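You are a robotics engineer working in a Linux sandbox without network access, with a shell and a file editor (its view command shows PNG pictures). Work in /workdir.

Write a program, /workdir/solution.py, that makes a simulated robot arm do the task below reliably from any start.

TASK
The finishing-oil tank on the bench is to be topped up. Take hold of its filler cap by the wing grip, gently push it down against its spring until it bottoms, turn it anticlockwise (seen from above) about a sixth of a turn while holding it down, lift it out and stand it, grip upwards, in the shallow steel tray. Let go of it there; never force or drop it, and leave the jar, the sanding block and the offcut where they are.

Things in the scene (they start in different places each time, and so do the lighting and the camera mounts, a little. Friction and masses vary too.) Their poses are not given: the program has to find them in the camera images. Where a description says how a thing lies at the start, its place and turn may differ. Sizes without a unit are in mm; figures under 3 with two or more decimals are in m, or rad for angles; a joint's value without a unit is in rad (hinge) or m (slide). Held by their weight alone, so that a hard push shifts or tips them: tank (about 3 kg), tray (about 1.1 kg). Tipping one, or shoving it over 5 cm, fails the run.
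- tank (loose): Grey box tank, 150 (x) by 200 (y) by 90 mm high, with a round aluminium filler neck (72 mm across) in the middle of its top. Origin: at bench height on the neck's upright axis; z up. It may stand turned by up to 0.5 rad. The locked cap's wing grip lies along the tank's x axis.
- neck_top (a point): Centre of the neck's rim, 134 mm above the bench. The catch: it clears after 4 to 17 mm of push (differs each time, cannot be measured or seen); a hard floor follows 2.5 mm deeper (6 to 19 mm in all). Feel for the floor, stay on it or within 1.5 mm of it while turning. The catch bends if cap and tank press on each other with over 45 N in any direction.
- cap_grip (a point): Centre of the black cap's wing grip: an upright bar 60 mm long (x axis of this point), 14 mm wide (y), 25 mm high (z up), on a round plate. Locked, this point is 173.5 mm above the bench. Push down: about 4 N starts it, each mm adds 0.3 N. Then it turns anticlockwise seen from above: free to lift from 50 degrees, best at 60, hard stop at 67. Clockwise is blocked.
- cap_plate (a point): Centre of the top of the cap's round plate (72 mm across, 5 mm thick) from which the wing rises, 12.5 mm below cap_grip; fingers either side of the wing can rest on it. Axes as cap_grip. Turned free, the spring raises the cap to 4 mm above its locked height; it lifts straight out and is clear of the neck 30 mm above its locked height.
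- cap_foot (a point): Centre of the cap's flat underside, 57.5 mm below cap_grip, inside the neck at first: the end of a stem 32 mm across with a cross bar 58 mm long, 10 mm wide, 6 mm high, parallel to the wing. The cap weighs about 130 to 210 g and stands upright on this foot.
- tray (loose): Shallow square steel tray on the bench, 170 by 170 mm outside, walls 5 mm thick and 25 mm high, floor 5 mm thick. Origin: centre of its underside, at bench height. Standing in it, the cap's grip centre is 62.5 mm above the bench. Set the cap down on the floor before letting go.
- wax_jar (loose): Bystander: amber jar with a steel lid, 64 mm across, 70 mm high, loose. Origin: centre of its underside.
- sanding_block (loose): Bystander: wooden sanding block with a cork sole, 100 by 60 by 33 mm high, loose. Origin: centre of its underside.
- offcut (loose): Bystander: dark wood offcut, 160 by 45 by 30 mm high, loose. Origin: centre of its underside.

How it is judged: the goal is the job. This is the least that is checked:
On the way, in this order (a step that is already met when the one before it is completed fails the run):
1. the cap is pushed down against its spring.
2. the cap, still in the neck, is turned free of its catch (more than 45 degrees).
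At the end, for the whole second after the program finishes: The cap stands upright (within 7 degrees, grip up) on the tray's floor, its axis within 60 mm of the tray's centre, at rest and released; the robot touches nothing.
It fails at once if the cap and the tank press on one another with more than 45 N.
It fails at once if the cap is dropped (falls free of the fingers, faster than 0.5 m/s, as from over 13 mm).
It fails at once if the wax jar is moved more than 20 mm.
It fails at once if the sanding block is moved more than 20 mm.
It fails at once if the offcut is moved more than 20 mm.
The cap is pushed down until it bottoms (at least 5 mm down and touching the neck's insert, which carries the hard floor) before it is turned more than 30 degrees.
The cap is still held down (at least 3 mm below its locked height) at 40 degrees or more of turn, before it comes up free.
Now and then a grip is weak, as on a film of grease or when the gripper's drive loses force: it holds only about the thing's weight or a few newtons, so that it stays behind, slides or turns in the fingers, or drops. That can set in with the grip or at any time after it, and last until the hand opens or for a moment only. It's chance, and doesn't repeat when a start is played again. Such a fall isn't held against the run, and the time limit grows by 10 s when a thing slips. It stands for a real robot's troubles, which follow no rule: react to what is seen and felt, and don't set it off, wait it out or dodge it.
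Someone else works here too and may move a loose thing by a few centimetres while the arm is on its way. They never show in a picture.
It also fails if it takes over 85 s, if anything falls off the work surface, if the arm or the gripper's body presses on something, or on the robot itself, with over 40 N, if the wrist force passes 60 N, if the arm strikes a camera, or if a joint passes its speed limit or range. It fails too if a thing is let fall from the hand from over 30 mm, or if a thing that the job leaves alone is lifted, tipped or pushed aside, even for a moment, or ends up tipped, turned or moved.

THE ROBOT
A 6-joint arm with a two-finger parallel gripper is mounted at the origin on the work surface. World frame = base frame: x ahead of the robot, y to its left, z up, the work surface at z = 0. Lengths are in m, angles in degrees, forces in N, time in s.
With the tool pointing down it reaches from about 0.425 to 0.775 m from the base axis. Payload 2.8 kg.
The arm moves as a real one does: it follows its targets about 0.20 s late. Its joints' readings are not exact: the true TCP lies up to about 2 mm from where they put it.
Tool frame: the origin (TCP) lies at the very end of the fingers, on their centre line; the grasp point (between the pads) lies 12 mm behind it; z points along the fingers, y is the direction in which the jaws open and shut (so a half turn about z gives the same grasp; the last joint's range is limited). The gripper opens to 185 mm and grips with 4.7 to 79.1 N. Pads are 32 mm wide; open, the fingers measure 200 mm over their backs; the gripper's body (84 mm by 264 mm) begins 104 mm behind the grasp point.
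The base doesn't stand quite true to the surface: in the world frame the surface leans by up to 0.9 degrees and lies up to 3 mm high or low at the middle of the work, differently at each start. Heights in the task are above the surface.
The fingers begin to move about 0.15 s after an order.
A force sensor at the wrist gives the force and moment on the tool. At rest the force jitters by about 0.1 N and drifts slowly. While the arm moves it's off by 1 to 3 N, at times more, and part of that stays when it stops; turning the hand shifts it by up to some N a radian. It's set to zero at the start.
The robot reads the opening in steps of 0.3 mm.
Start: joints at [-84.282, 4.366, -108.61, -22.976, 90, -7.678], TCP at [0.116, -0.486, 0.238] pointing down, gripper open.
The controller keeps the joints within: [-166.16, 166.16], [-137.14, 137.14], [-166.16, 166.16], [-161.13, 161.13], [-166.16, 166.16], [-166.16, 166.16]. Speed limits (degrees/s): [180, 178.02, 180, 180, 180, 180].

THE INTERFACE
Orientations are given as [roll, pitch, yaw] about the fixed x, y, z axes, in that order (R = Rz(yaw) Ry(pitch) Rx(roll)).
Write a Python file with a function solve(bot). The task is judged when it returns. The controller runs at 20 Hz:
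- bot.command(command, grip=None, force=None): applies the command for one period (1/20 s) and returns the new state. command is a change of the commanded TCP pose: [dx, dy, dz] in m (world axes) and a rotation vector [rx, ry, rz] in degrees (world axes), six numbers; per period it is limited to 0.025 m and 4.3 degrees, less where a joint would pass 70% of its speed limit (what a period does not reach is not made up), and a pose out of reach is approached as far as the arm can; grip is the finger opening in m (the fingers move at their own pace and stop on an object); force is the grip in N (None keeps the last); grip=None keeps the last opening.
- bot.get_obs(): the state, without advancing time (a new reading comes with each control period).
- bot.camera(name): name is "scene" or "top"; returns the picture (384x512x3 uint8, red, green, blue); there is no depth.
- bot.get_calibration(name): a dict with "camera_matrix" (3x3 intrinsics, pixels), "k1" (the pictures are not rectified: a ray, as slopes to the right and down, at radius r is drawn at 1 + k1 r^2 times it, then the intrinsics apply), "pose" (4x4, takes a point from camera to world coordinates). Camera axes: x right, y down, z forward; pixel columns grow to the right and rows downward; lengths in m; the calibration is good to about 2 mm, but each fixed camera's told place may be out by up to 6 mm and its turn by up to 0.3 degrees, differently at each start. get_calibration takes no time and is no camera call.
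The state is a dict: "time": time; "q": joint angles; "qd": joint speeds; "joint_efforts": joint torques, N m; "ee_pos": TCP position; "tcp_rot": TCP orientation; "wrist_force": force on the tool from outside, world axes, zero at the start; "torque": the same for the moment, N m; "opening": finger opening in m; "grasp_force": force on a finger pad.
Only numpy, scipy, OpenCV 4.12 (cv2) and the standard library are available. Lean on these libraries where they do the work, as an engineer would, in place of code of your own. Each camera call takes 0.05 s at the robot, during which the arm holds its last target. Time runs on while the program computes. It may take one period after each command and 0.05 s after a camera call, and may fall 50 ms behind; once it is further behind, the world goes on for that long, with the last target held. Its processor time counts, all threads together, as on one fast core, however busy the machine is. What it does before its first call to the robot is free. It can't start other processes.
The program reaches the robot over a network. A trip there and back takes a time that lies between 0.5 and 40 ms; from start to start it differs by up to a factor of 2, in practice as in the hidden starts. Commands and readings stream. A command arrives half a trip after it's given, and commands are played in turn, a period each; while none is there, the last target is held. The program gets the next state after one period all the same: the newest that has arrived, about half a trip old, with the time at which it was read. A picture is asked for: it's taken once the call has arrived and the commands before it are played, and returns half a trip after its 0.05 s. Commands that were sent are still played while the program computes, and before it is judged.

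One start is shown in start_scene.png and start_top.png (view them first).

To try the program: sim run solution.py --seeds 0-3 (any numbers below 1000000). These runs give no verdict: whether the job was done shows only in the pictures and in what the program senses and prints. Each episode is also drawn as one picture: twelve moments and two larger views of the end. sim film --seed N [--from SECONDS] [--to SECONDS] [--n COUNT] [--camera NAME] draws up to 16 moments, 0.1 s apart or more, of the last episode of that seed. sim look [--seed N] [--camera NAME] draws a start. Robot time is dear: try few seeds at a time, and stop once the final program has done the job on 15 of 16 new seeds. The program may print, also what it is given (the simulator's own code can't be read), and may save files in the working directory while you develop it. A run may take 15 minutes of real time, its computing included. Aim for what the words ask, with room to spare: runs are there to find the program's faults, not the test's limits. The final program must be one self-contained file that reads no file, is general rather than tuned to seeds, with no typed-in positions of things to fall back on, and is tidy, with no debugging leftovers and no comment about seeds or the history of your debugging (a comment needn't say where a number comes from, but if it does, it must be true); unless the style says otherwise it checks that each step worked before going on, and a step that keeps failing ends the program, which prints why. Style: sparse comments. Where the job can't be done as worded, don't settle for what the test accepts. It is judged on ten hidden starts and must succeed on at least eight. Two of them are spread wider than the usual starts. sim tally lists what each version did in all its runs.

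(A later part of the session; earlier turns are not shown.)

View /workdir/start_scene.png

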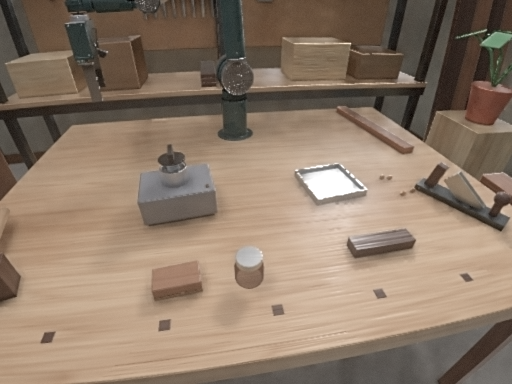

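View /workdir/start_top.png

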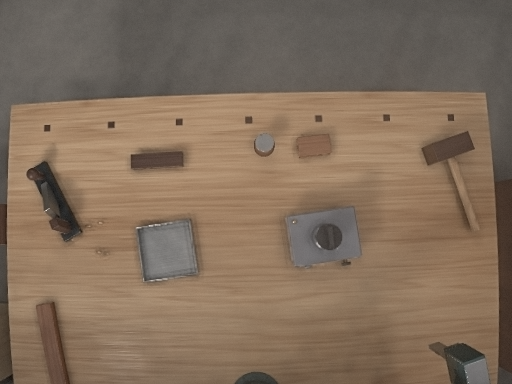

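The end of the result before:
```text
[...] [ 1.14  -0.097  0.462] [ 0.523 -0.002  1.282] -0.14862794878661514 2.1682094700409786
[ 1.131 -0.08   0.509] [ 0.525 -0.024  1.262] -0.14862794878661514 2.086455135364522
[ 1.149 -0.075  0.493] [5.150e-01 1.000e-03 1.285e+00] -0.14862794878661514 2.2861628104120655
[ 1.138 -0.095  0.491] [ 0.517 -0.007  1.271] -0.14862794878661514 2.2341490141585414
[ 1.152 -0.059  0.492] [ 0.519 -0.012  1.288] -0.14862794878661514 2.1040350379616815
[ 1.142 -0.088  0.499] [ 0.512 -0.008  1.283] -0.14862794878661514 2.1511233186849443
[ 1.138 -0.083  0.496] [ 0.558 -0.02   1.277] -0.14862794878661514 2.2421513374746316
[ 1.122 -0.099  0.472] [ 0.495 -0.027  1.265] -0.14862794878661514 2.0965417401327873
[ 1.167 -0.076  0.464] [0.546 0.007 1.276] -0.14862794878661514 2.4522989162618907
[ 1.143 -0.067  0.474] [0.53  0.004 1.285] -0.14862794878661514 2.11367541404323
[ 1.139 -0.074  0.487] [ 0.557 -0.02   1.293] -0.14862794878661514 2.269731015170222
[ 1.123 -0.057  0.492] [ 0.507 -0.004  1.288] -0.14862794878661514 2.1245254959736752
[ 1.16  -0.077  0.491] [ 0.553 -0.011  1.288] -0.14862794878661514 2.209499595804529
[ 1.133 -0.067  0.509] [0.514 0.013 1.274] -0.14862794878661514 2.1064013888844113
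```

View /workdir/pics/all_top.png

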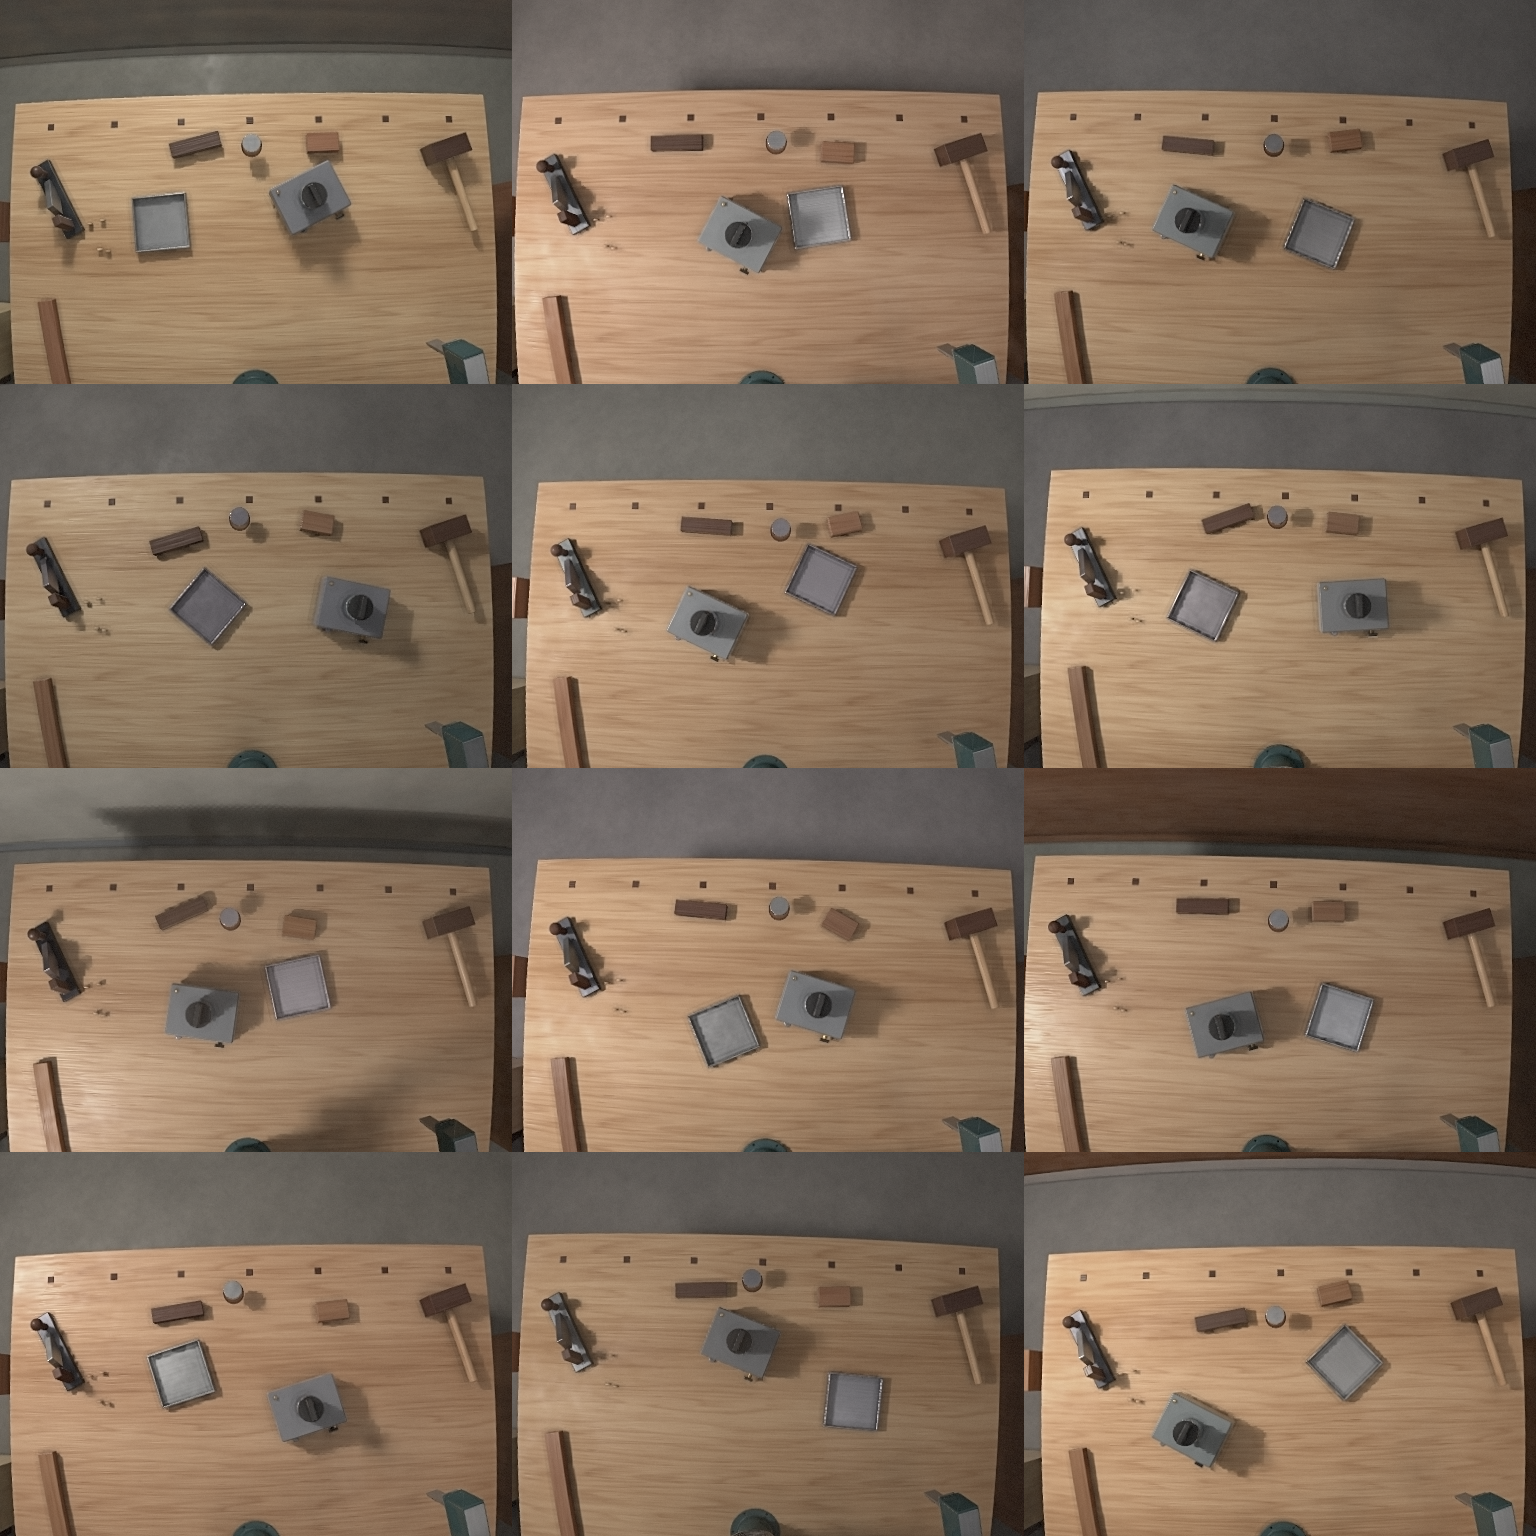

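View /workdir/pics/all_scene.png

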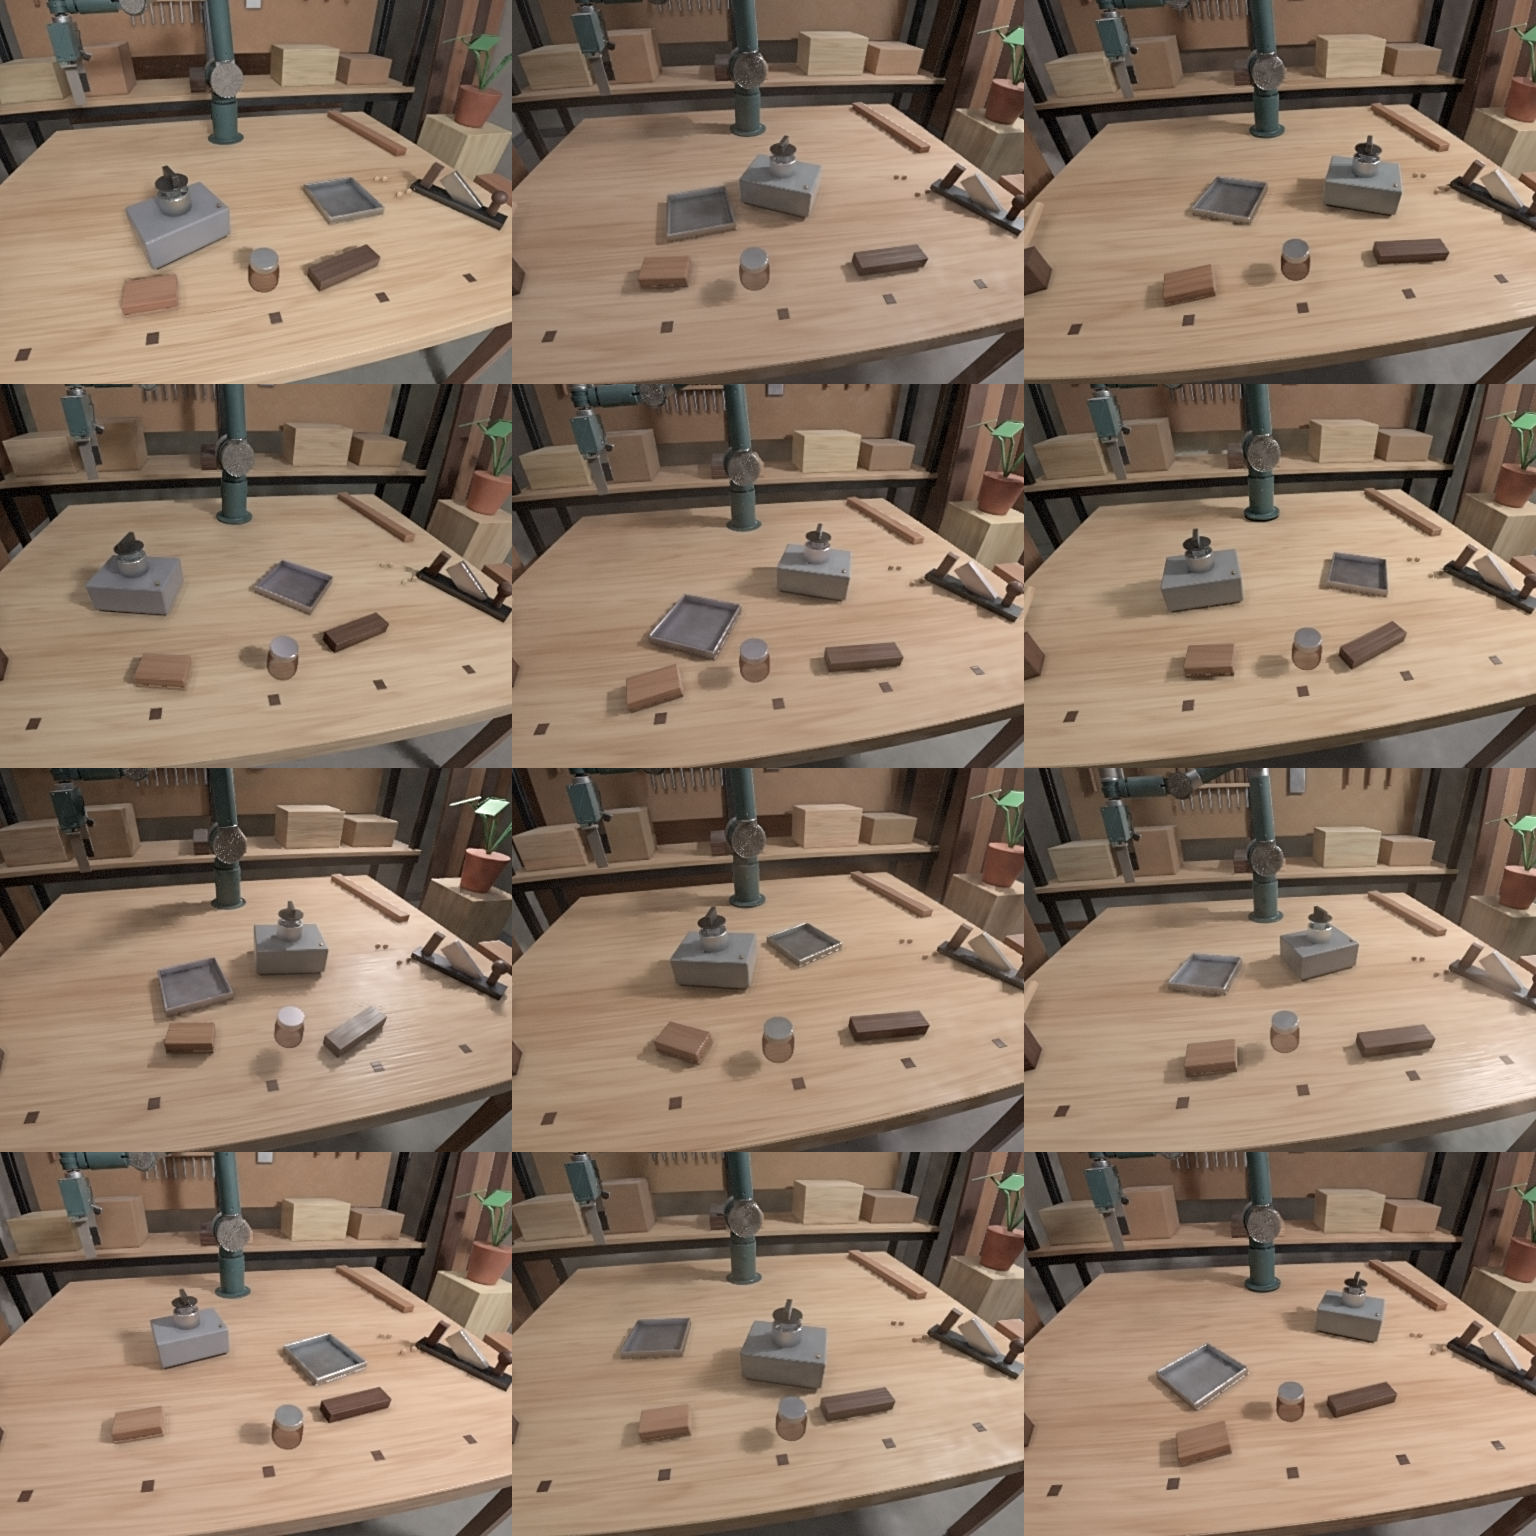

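```bash
cd /workdir; cat > v2.py <<'E'
import pickle,glob,cv2,numpy as np
D=[pickle.load(open(f,'rb')) for f in sorted(glob.glob('data/g*.pkl'))]
def crop(i,n,x,y,r=50,s=5):
    im=np.mean(D[i][n],0).astype(np.uint8)[y-r:y+r,x-r:x+r,::-1]
    return cv2.resize(im,None,fx=s,fy=s,interpolation=cv2.INTER_CUBIC)
a=np.hstack([crop(0,'top',310,198),crop(1,'top',228,235),crop(3,'top',352,222)])
b=np.hstack([crop(0,'scene',178,212),crop(1,'scene',268,175),crop(3,'scene',135,190)])
c=np.hstack([crop(0,'top',160,222),crop(1,'top',308,218),crop(3,'top',210,222)])
cv2.imwrite('pics/z.png',np.vstack([a,b,c]))
E
python3 v2.py
```

View /workdir/pics/z.png

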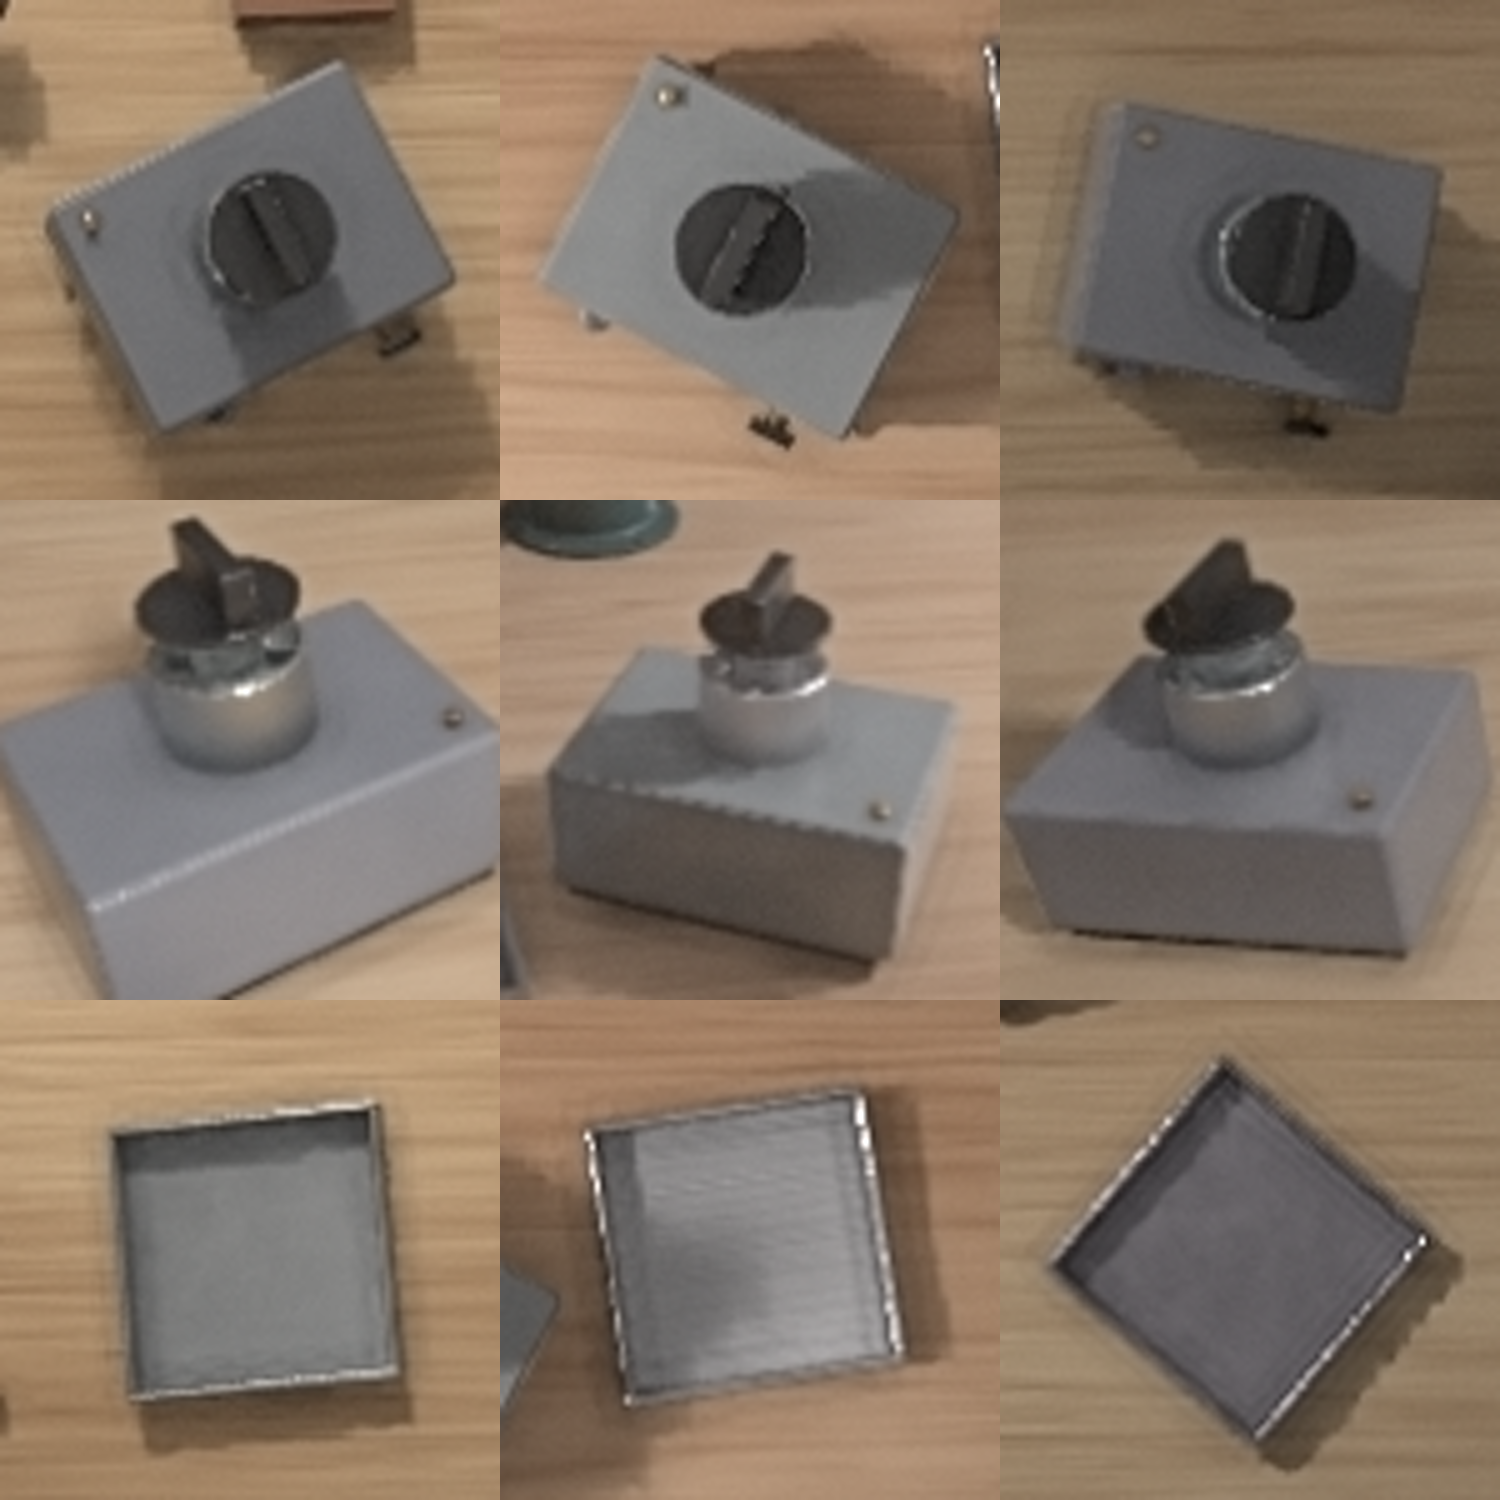

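```bash
cd /workdir; cat > vis.py <<'E'
import cv2
import numpy as np
from scipy.ndimage import map_coordinates
from scipy.optimize import least_squares
from scipy.spatial.transform import Rotation

TANK = (0.150, 0.200, 0.090)
TRAY = (0.170, 0.170, 0.025)
PLATE_Z, PLATE_R = 0.161, 0.036


def rot_z(deg):
    return Rotation.from_euler("z", deg, degrees=True).as_matrix()


class View:
    """One picture with its calibration."""

    def __init__(self, image, cal):
        self.K, self.k1 = np.asarray(cal["camera_matrix"]), cal["k1"]
        pose = np.asarray(cal["pose"])
        self.R, self.eye = pose[:3, :3], pose[:3, 3]
        self.rgb = np.asarray(image, np.float32)
        self.light = self.rgb.mean(2)
        self.warmth = (self.rgb[..., 0] - self.rgb[..., 2]) / (self.light + 10)
        x, y = np.meshgrid(np.linspace(0.3, 0.8, 30), np.linspace(-0.45, 0.45, 50))
        bench = np.stack([x, y, 0 * x], -1)
        wood = np.median(self.sample(self.warmth, bench))
        self.wood_light = np.median(self.sample(self.light, bench))
        self.grey = np.clip((0.85 - self.warmth / wood) / 0.6, 0, 1)

    def project(self, points):
        c = (points - self.eye) @ self.R
        s = c[..., :2] / c[..., 2:]
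        s = s * (1 + self.k1 * (s ** 2).sum(-1, keepdims=True))
        return s * np.diag(self.K)[:2] + self.K[:2, 2]

    def at(self, channel, pixels):
        return map_coordinates(channel, [pixels[..., 1], pixels[..., 0]], order=1, mode="nearest")

    def sample(self, channel, points):
        return self.at(channel, self.project(points))


def box_outline(size, pose, eye):
    """Points and directions along the outline of a box seen from eye, in the box's frame."""
    half = np.array(size) / 2
    centre = np.array([0, 0, half[2]])
    local = (eye - [pose[0], pose[1], 0]) @ rot_z(pose[2]) - centre
    points, along = [], []
    for k in range(3):
        i, j = (k + 1) % 3, (k + 2) % 3
        for si in (-1, 1):
            for sj in (-1, 1):
                if (si * local[i] > half[i]) != (sj * local[j] > half[j]):
                    for t in np.arange(-half[k] + 0.008, half[k] - 0.007, 0.006):
                        p = np.zeros(3)
                        p[[i, j, k]] = si * half[i], sj * half[j], t
                        points.append(p + centre)
                        along.append(np.eye(3)[k])
    return np.array(points), np.array(along)


def placed(points, pose):
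    return points @ rot_z(pose[2]).T + [pose[0], pose[1], 0]


def outward(view, points, along, pose):
    px = view.project(placed(points, pose))
    t = view.project(placed(points + 0.001 * along, pose)) - px
    n = t[:, ::-1] * [1, -1] / np.linalg.norm(t, axis=1, keepdims=True)
    return px, n * np.sign(((px - px.mean(0)) * n).sum(1))[:, None]


def search_box(view, size, xs, ys, yaws, bonus=0):
    """Grid search for the pose whose outline is grey within and wood without."""
    best = (-np.inf, None)
    grid = np.stack(np.meshgrid(xs, ys, [0], indexing="ij"), -1)[:, :, 0]
    ...
E
cat > t1.py <<'E'
import pickle,glob
from vis import *
D=[pickle.load(open(f,'rb')) for f in sorted(glob.glob('data/g*.pkl'))]
ims=[]
for d in D[:12]:
    ims.append(np.hstack([(View(np.mean(d[n],0),d[n+'_cal']).grey*255).astype(np.uint8)[110:320,60:440] for n in('top','scene')]))
cv2.imwrite('pics/z.png',np.vstack([np.hstack(ims[i:i+2]) for i in range(0,12,2)]))
E
python3 t1.py
```

View /workdir/pics/z.png

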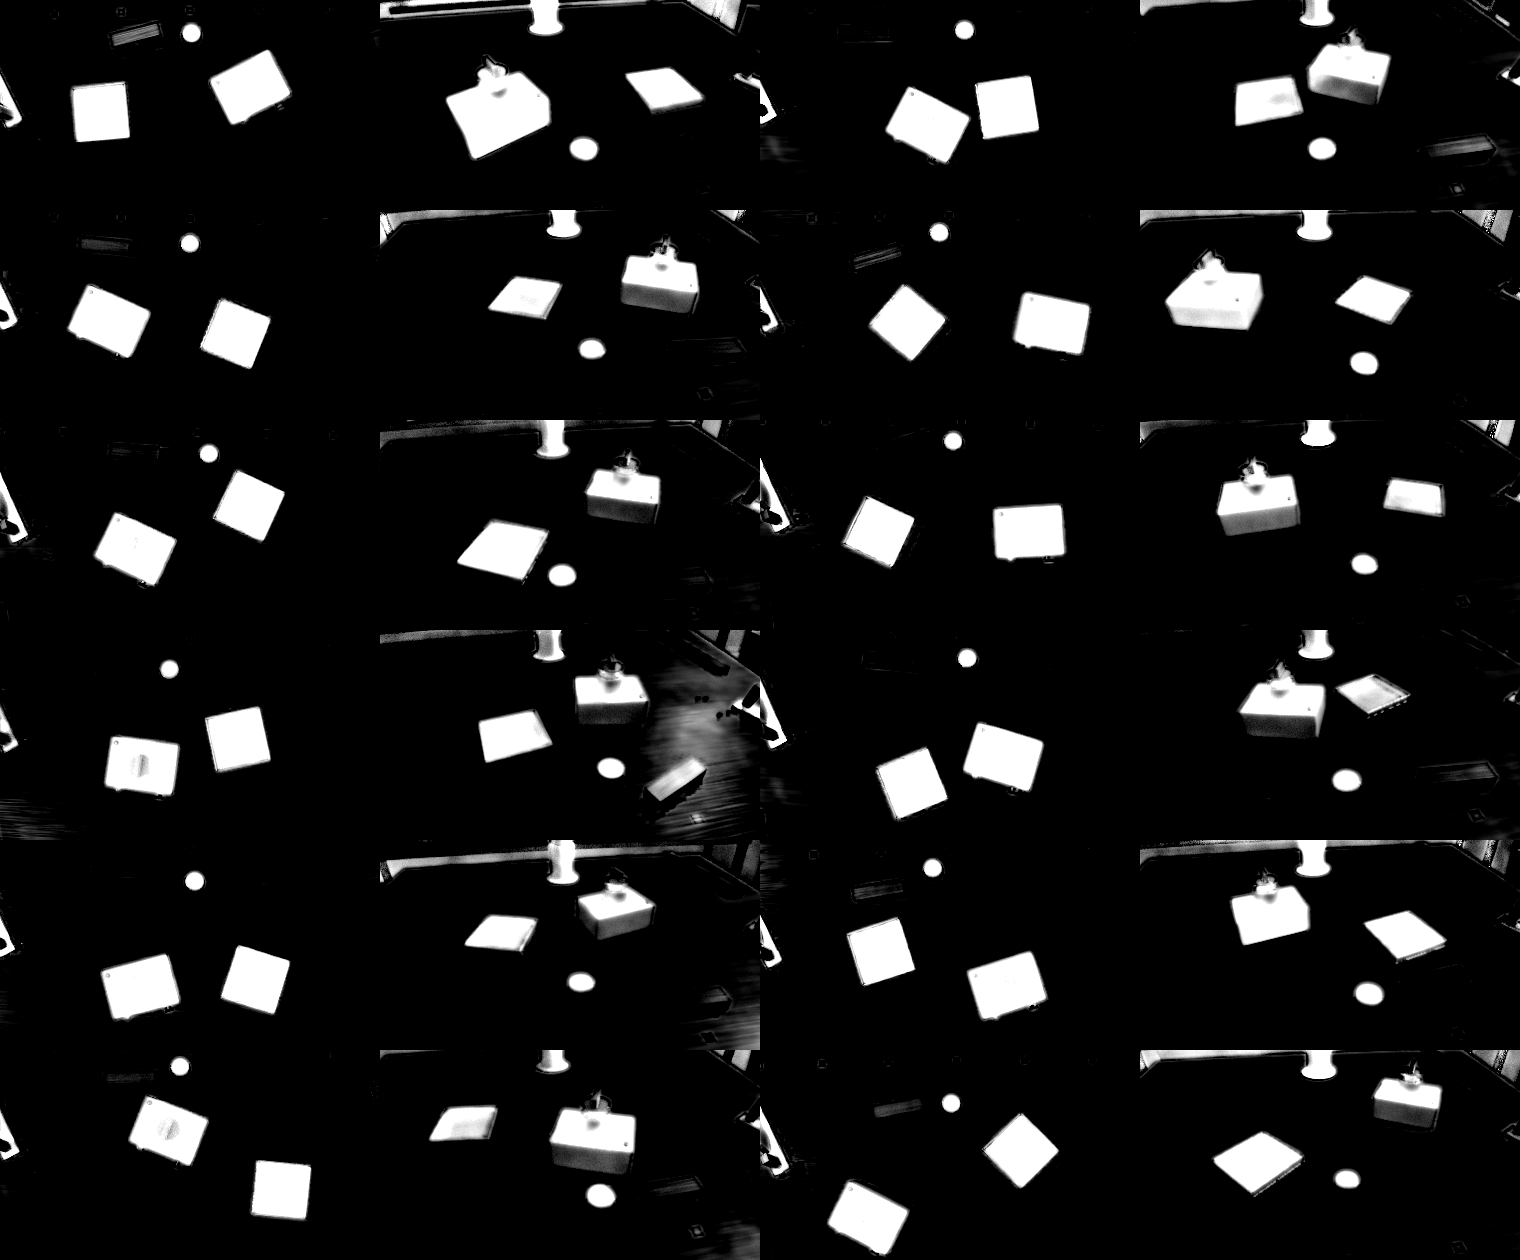

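```bash
cd /workdir; python3 - <<'E'
s=open('vis.py').read()
s=s[:s.index('def search_box')]
s+='''def fit_box(view, size, guess, reach, turn):
    """Pose (x, y, yaw) of a grey box near guess, and the share of its outline that was seen."""
    steps = np.arange(-reach, reach + 1e-6, 0.007)
    shifts = np.stack(np.meshgrid(steps, steps, [0]), -1).reshape(-1, 1, 3)
    best, pose = -np.inf, None
    for yaw in guess[2] + np.arange(-turn, turn + 1, 5):
        trial = np.array([guess[0], guess[1], yaw])
        points, along = (a[::3] for a in box_outline(size, trial, view.eye))
        n = outward(view, points, along, trial)[1]
        px = view.project(placed(points, trial) + shifts)
        score = (view.at(view.grey, px - 2.5 * n) - view.at(view.grey, px + 2.5 * n)).mean(1)
        if score.max() > best:
            best, pose = score.max(), trial + shifts[score.argmax(), 0]
    for span in (4, 3, 2):
        points, along = box_outline(size, pose, view.eye)
        px, n = outward(view, points, along, pose)
        s = np.arange(-span, span + 0.1, 0.25)
        line = px[:, None] + s[:, None] * n[:, None]
        rise = view.at(view.warmth, line + n[:, None]) - view.at(view.warmth, line - n[:, None])
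        seen = rise.max(1) > 0.12 * view.wood
        if seen.sum() < 15:
            return pose, 0.0
        edge = px + s[rise.argmax(1), None] * n

        def miss(p):
            return ((view.project(placed(points, p)) - edge) * n).sum(1)[seen]

        pose = least_squares(miss, pose, loss="cauchy", f_scale=0.5, x_scale=[0.001, 0.001, 0.5]).x
    return pose, (np.abs(miss(pose)) < 1).sum() / len(points)


def disc_mean(image, radius):
    k = cv2.getStructuringElement(cv2.MORPH_ELLIPSE, (2 * radius + 1,) * 2).astype(np.float32)
    return cv2.filter2D(image, -1, k / k.sum())


def survey(top):
    """Fits of the tank and the tray anywhere within reach."""
    cell = 0.004
    x, y = np.meshgrid(np.arange(0.2, 0.95, cell), np.arange(-0.7, 0.7, cell))
    plane = np.stack([x, y, np.full_like(x, 0.05)], -1)
    solid = disc_mean(top.sample(top.grey, plane), int(0.075 / cell))
    score = 2 * solid - disc_mean(top.sample(top.grey, plane), int(0.15 / cell))
    score[np.abs(np.hypot(x, y) - 0.6) > 0.24] = -1
    spots = []
    for _ in range(2):
        i = np.unravel_index(score.argmax(), score.shape)
        spots.append((x[i], y[i], 0))
        score[np.hypot(x - x[i], y - y[i]) < 0.15] = -1
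    tanks = [fit_box(top, TANK, s, 0.035, 45) for s in spots]
    k = np.argmax([plate_contrast(top, pose) + seen for pose, seen in tanks])
    return tanks[k], fit_box(top, TRAY, spots[1 - k], 0.035, 45)


def plate_contrast(top, pose):
    a = np.linspace(0, 2 * np.pi, 40, endpoint=False)
    ring = np.stack([np.cos(a), np.sin(a), 0 * a], -1)
    centre = np.array([pose[0], pose[1], PLATE_Z])
    inner, outer = (np.median(top.sample(top.light, centre + r * ring)) for r in (0.027, 0.052))
    return 1 - inner / outer
'''
s=s.replace("        wood = np.median(self.s","        self.wood = np.median(self.s").replace("self.warmth / wood","self.warmth / self.wood")
open('vis.py','w').write(s)
E
cat > t1.py <<'E'
import pickle,glob,time
from vis import *
np.set_printoptions(precision=1,suppress=True,linewidth=200)
D=[pickle.load(open(f,'rb')) for f in sorted(glob.glob('data/g*.pkl'))]
ims=[];u=np.array([1000,1000,1])
for d in D:
    t=time.time()
    T,S=[View(np.mean(d[n],0),d[n+'_cal']) for n in('top','scene')]
    a,b=survey(T);t1=time.time()
    a2=fit_box(S,TANK,a[0]+[.03,-.03,8],.07,15);b2=fit_box(S,TRAY,b[0]+[.03,.03,8],.07,15)
    print(a[0]*u,'%.2f %.2f %.2f'%(a[1],plate_contrast(T,a[0]),plate_contrast(T,b[0])),(a2[0]-a[0])*u,'%.2f |'%a2[1],b[0]*u,'%.2f'%b[1],(b2[0]-b[0])*u,'%.2f'%b2[1],'t %.2f %.2f'%(t1-t,time.time()-t1))
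    row=[]
    for v,sz,p in((T,TANK,a[0]),(S,TANK,a2[0]),(T,TRAY,b[0]),(S,TRAY,b2[0])):
        im=cv2.resize(v.rgb[...,::-1].astype(np.uint8),None,fx=3,fy=3)
        px=(v.project(placed(box_outline(sz,p,v.eye)[0],p))+.5)*3-.5
        for q in px: cv2.circle(im,tuple(q.round().astype(int)),1,(0,0,255),-1)
        row.append(cv2.getRectSubPix(im,(380,300),tuple(px.mean(0))))
    ims.append(np.hstack(row))
cv2.imwrite('pics/z.png',np.vstack(ims[3:8]))
E
python3 t1.py
```

View /workdir/pics/z.png

```text
[ 603.4 -166.5   25.5] 0.62 0.50 0.02 [-7.4 -6.3  0.3] 0.34 | [537.  294.8   4.6] 0.78 [ 7.1 -5.9 -1.5] 0.49 t 0.28 0.15
[502.1  61.5 -28.3] 0.87 0.56 -0.05 [-30.4   5.3   1.4] 0.69 | [ 551.7 -173.4    8. ] 0.98 [-36.5  -5.    0.1] 0.64 t 0.24 0.13
[537.6 235.4 -23.9] 0.79 0.60 -0.06 [-24.    5.6   0.4] 0.51 | [ 504.3 -142.7  -21.5] 0.94 [ 6.   6.5 -2.6] 0.48 t 0.28 0.14
[ 510.2 -302.2  -13.7] 0.54 0.54 -0.05 [-4.5 -6.   2.9] 0.51 | [523.4 133.  -40.9] 0.73 [-20.3   6.2   0.8] 0.51 t 0.29 0.13
[485.5 177.5 -23.9] 0.60 0.57 -0.01 [-21.8  12.4   0.5] 0.56 | [ 622.4 -162.7  -24.9] 0.96 [-23.1  -1.6   0.5] 0.49 t 0.27 0.12
[ 517.7 -210.     7.3] 0.53 0.50 -0.02 [-7.1  7.6 -2.8] 0.46 | [508.4 244.6 -23.6] 0.92 [-1.3  5.4 -0.9] 0.73 t 0.26 0.13
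[468.6 137.9  -7.2] 0.52 0.47 -0.02 [-17.5  -0.1  -1.8] 0.69 | [ 546.9 -150.6   12.8] 0.98 [-3.9  3.8 -0.9] 0.79 t 0.23 0.11
[ 492.6 -135.5  -15.4] 0.79 0.55 -0.04 [-16.2   5.    0.6] 0.63 | [403.6 134.2  24. ] 0.98 [-32.5  13.9   0.7] 0.48 t 0.23 0.10
[424.3 128.   16.4] 0.65 0.56 -0.05 [-2.5 -3.7  0.2] 0.54 | [ 450.5 -216.6  -16.2] 0.98 [ 8.5 -0.5  3.7] 0.42 t 0.20 0.12
[ 439.7 -155.9   15.7] 0.72 0.53 -0.12 [-27.2  -2.1   0.2] 0.54 | [549.4 222.5  16.5] 0.98 [-16.2  13.6   0.2] 0.69 t 0.20 0.09
[600.   58.4 -19.9] 0.70 0.47 -0.03 [7.  1.3 0.6] 0.48 | [ 426.2 -294.3   -4.6] 0.89 [ 8.2 -1.3  0.6] 0.51 t 0.24 0.10
[364.1 264.3 -27. ] 0.51 0.60 0.00 [ 29.8 -15.6   0.9] 0.45 | [ 565.5 -196.5   43.6] 0.96 [ 1.3  2.7 -0.4] 0.85 t 0.26 0.10
[483.9 -68.9 -13.5] 0.94 0.50 -0.09 [-21.5   0.3   0.2] 0.61 | [590.2 199.5 -20. ] 0.97 [-16.7  -4.3   0.1] 0.46 t 0.24 0.11
[ 428.2 -122.2  -17.9] 0.87 0.57 -0.05 [-9.5 -2.4 -0.4] 0.63 | [553.8 147.3 -48.4] 0.98 [  3.9 -13.8  -0.4] 0.50 t 0.24 0.09
```

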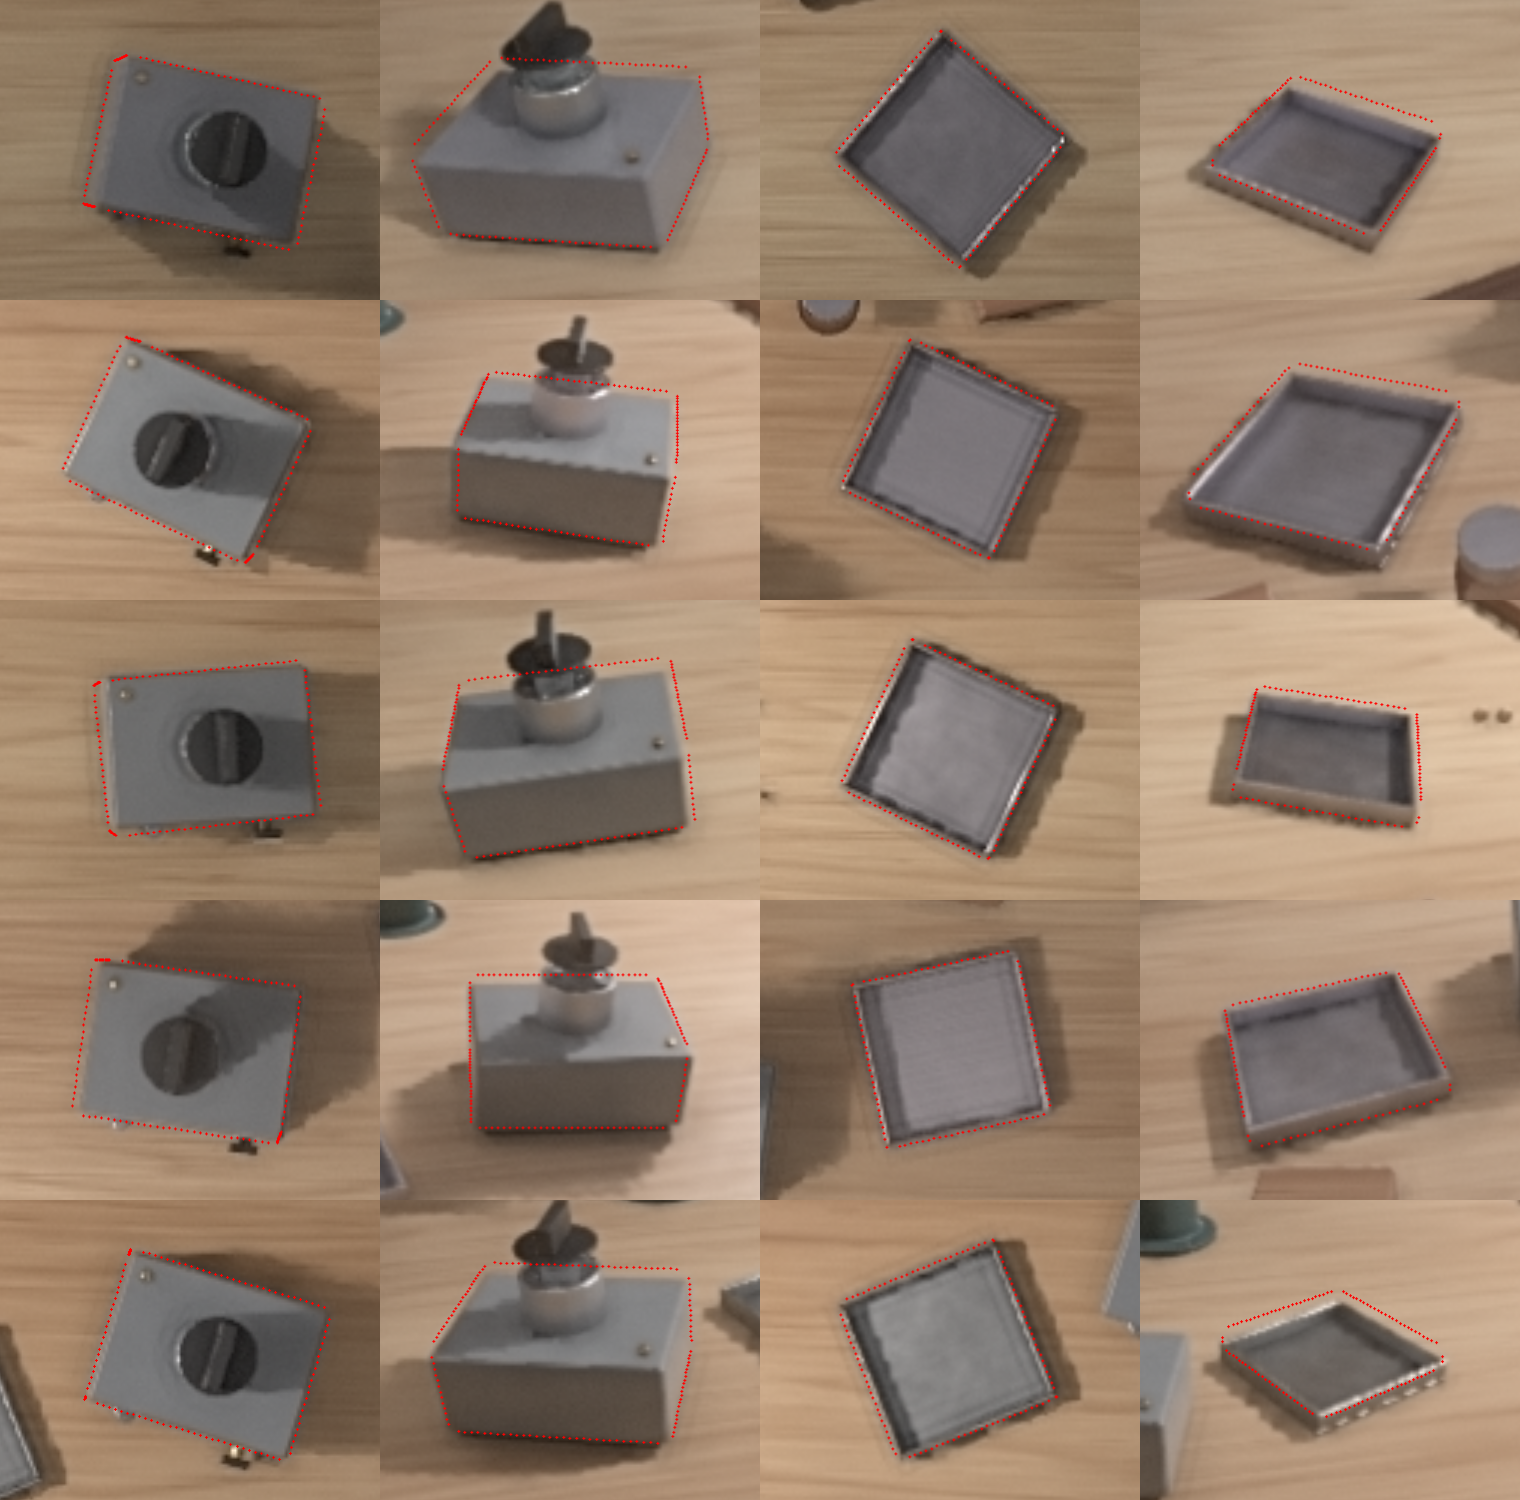

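```bash
cd /workdir; python3 - <<'E'
s=open('vis.py').read()
a=s.index('def box_outline');b=s.index('def placed')
s=s[:a]+'''def top_outline(size):
    """Points and directions along the edges of a box's top face, in the box's frame."""
    points, along = [], []
    for k in (0, 1):
        for side in (-0.5, 0.5):
            for t in np.linspace(-0.43, 0.43, 27):
                points.append(np.array([t, side, 1] if k == 0 else [side, t, 1]) * size)
                along.append(np.eye(3)[k])
    return np.array(points), np.array(along)


'''+s[b:]
s=s.replace('''    best, pose = -np.inf, None
    for yaw''','''    points, along = top_outline(size)
    best, pose = -np.inf, None
    for yaw''')
s=s.replace('''        points, along = (a[::3] for a in box_outline(size, trial, view.eye))
        n = outward(view, points, along, trial)[1]
        px = view.project(placed(points, trial) + shifts)
        score = (view.at(view.grey, px - 2.5 * n) - view.at(view.grey, px + 2.5 * n)).mean(1)
''','''        n = outward(view, points, along, trial)[1][::3]
        px = view.project(placed(points[::3], trial) + shifts)
        rise = view.at(view.warmth, px + 2 * n) - view.at(view.warmth, px - 2 * n)
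        score = np.clip(rise / view.wood, -0.3, 0.5).mean(1)
''')
s=s.replace("        points, along = box_outline(size, pose, view.eye)\n","")
s=s.replace('''        seen = rise.max(1) > 0.12 * view.wood
''','''        seen = rise.max(1) > 0.08 * view.wood
        step = view.at(view.light, line + 0.7 * n[:, None]) / (view.at(view.light, line - 0.7 * n[:, None]) + 1)
        rise = rise / view.wood + np.minimum(np.abs(np.log(step + 0.01)), 0.4) * LW
''').replace("PLATE_Z, PLATE_R","LW=0.5\nPLATE_Z, PLATE_R")
s=s.replace('''            return ((view.project(placed(points, p)) - edge) * n).sum(1)[seen]

        pose = least_squares(miss, pose, loss="cauchy", f_scale=0.5, x_scale=[0.001, 0.001, 0.5]).x
    return pose, (np.abs(miss(pose)) < 1).sum() / len(points)''','''            return ((view.project(placed(points, p)) - edge) * n).sum(1)[seen] + p[3]

        fit = least_squares(lambda p: np.append(miss(p), 2 * p[3]), [*pose, 0], loss="soft_l1", f_scale=0.4,
                            x_scale=[0.001, 0.001, 0.5, 0.5])
        pose = fit.x[:3]
    return pose, (np.abs(miss(fit.x)) < 1).sum() / len(points)''')
open('vis.py','w').write(s)
E
sed -i 's/box_outline(sz,p,v.eye)/top_outline(sz)/' t1.py; python3 t1.py
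```

View /workdir/pics/z.png

```text
[ 601.3 -163.    25.9] 0.91 0.49 0.02 [  9.6 -12.    0.1] 0.66 | [535.6 288.9   4.9] 0.77 [ 13.8 -16.2  -0.2] 0.78 t 0.24 0.10
[502.7  62.1 -27.7] 0.94 0.56 -0.05 [-16.2   1.4   2.2] 0.83 | [ 551.3 -172.9    8.1] 0.98 [-10.9  -1.3   0. ] 0.98 t 0.20 0.08
[534.2 231.6 -23.9] 0.75 0.63 -0.06 [1.6 2.8 0.6] 0.76 | [ 504.8 -142.7  -21.9] 0.88 [5.2 4.6 0.2] 0.97 t 0.19 0.09
[ 513.8 -292.1  -12.3] 0.81 0.50 -0.03 [13.9 -7.4 -0.6] 0.73 | [525.5 129.8 -41.5] 0.78 [ 2.1 -4.8  2.6] 0.79 t 0.18 0.09
[487.4 177.  -23.9] 0.71 0.62 -0.02 [-6.2  2.8  0. ] 0.86 | [ 621.7 -163.5  -25.3] 0.94 [-1.4  0.9  0.5] 0.91 t 0.18 0.08
[ 518.  -205.6    4.5] 0.74 0.49 -0.08 [17.   3.8  0.3] 0.89 | [509.9 237.2 -23.9] 0.84 [10.   1.3  0.9] 0.92 t 0.18 0.09
[468.2 133.5  -6.6] 0.87 0.48 -0.02 [3.2 3.  0.8] 0.86 | [ 547.2 -150.    12.4] 0.96 [3.6 3.3 0.9] 0.90 t 0.19 0.09
[ 493.2 -133.7  -15.5] 0.93 0.54 -0.06 [2.6 8.7 2.5] 0.68 | [403.9 128.8  24. ] 0.81 [0.8 7.7 1.2] 0.88 t 0.19 0.08
[427.8 129.5  17. ] 0.84 0.53 -0.05 [21.1  0.6 -0.3] 0.68 | [ 451.9 -215.6  -16.3] 0.98 [11.2  5.2 -0.8] 0.99 t 0.18 0.09
[ 442.8 -153.2   15.9] 0.96 0.54 -0.12 [-7.9 -2.3 -0.2] 0.65 | [549.8 221.2  16.6] 0.97 [-6.3 -3.2  0.3] 0.96 t 0.17 0.09
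[600.   59.2 -19.9] 0.92 0.47 -0.03 [4.  2.7 0.4] 0.86 | [ 427.7 -292.6   -5. ] 0.96 [5.3 6.2 0.5] 0.98 t 0.18 0.08
[365.9 262.6 -26.9] 0.78 0.59 -0.00 [ 23.8 -10.1   0.4] 0.82 | [ 564.4 -198.2   43.5] 0.93 [12.2 -0.2 -0.2] 0.90 t 0.18 0.09
[484.8 -68.6 -13.9] 0.96 0.49 -0.09 [0.3 0.9 1.1] 0.85 | [589.6 198.4 -20. ] 0.95 [-6.7 -5.   0.6] 0.78 t 0.17 0.09
[ 429.8 -118.5  -18.6] 0.95 0.55 -0.05 [13.8  0.7 -2.5] 0.44 | [553.5 147.   41.9] 0.96 [10.7 -5.6 -0.8] 0.93 t 0.18 0.10
```

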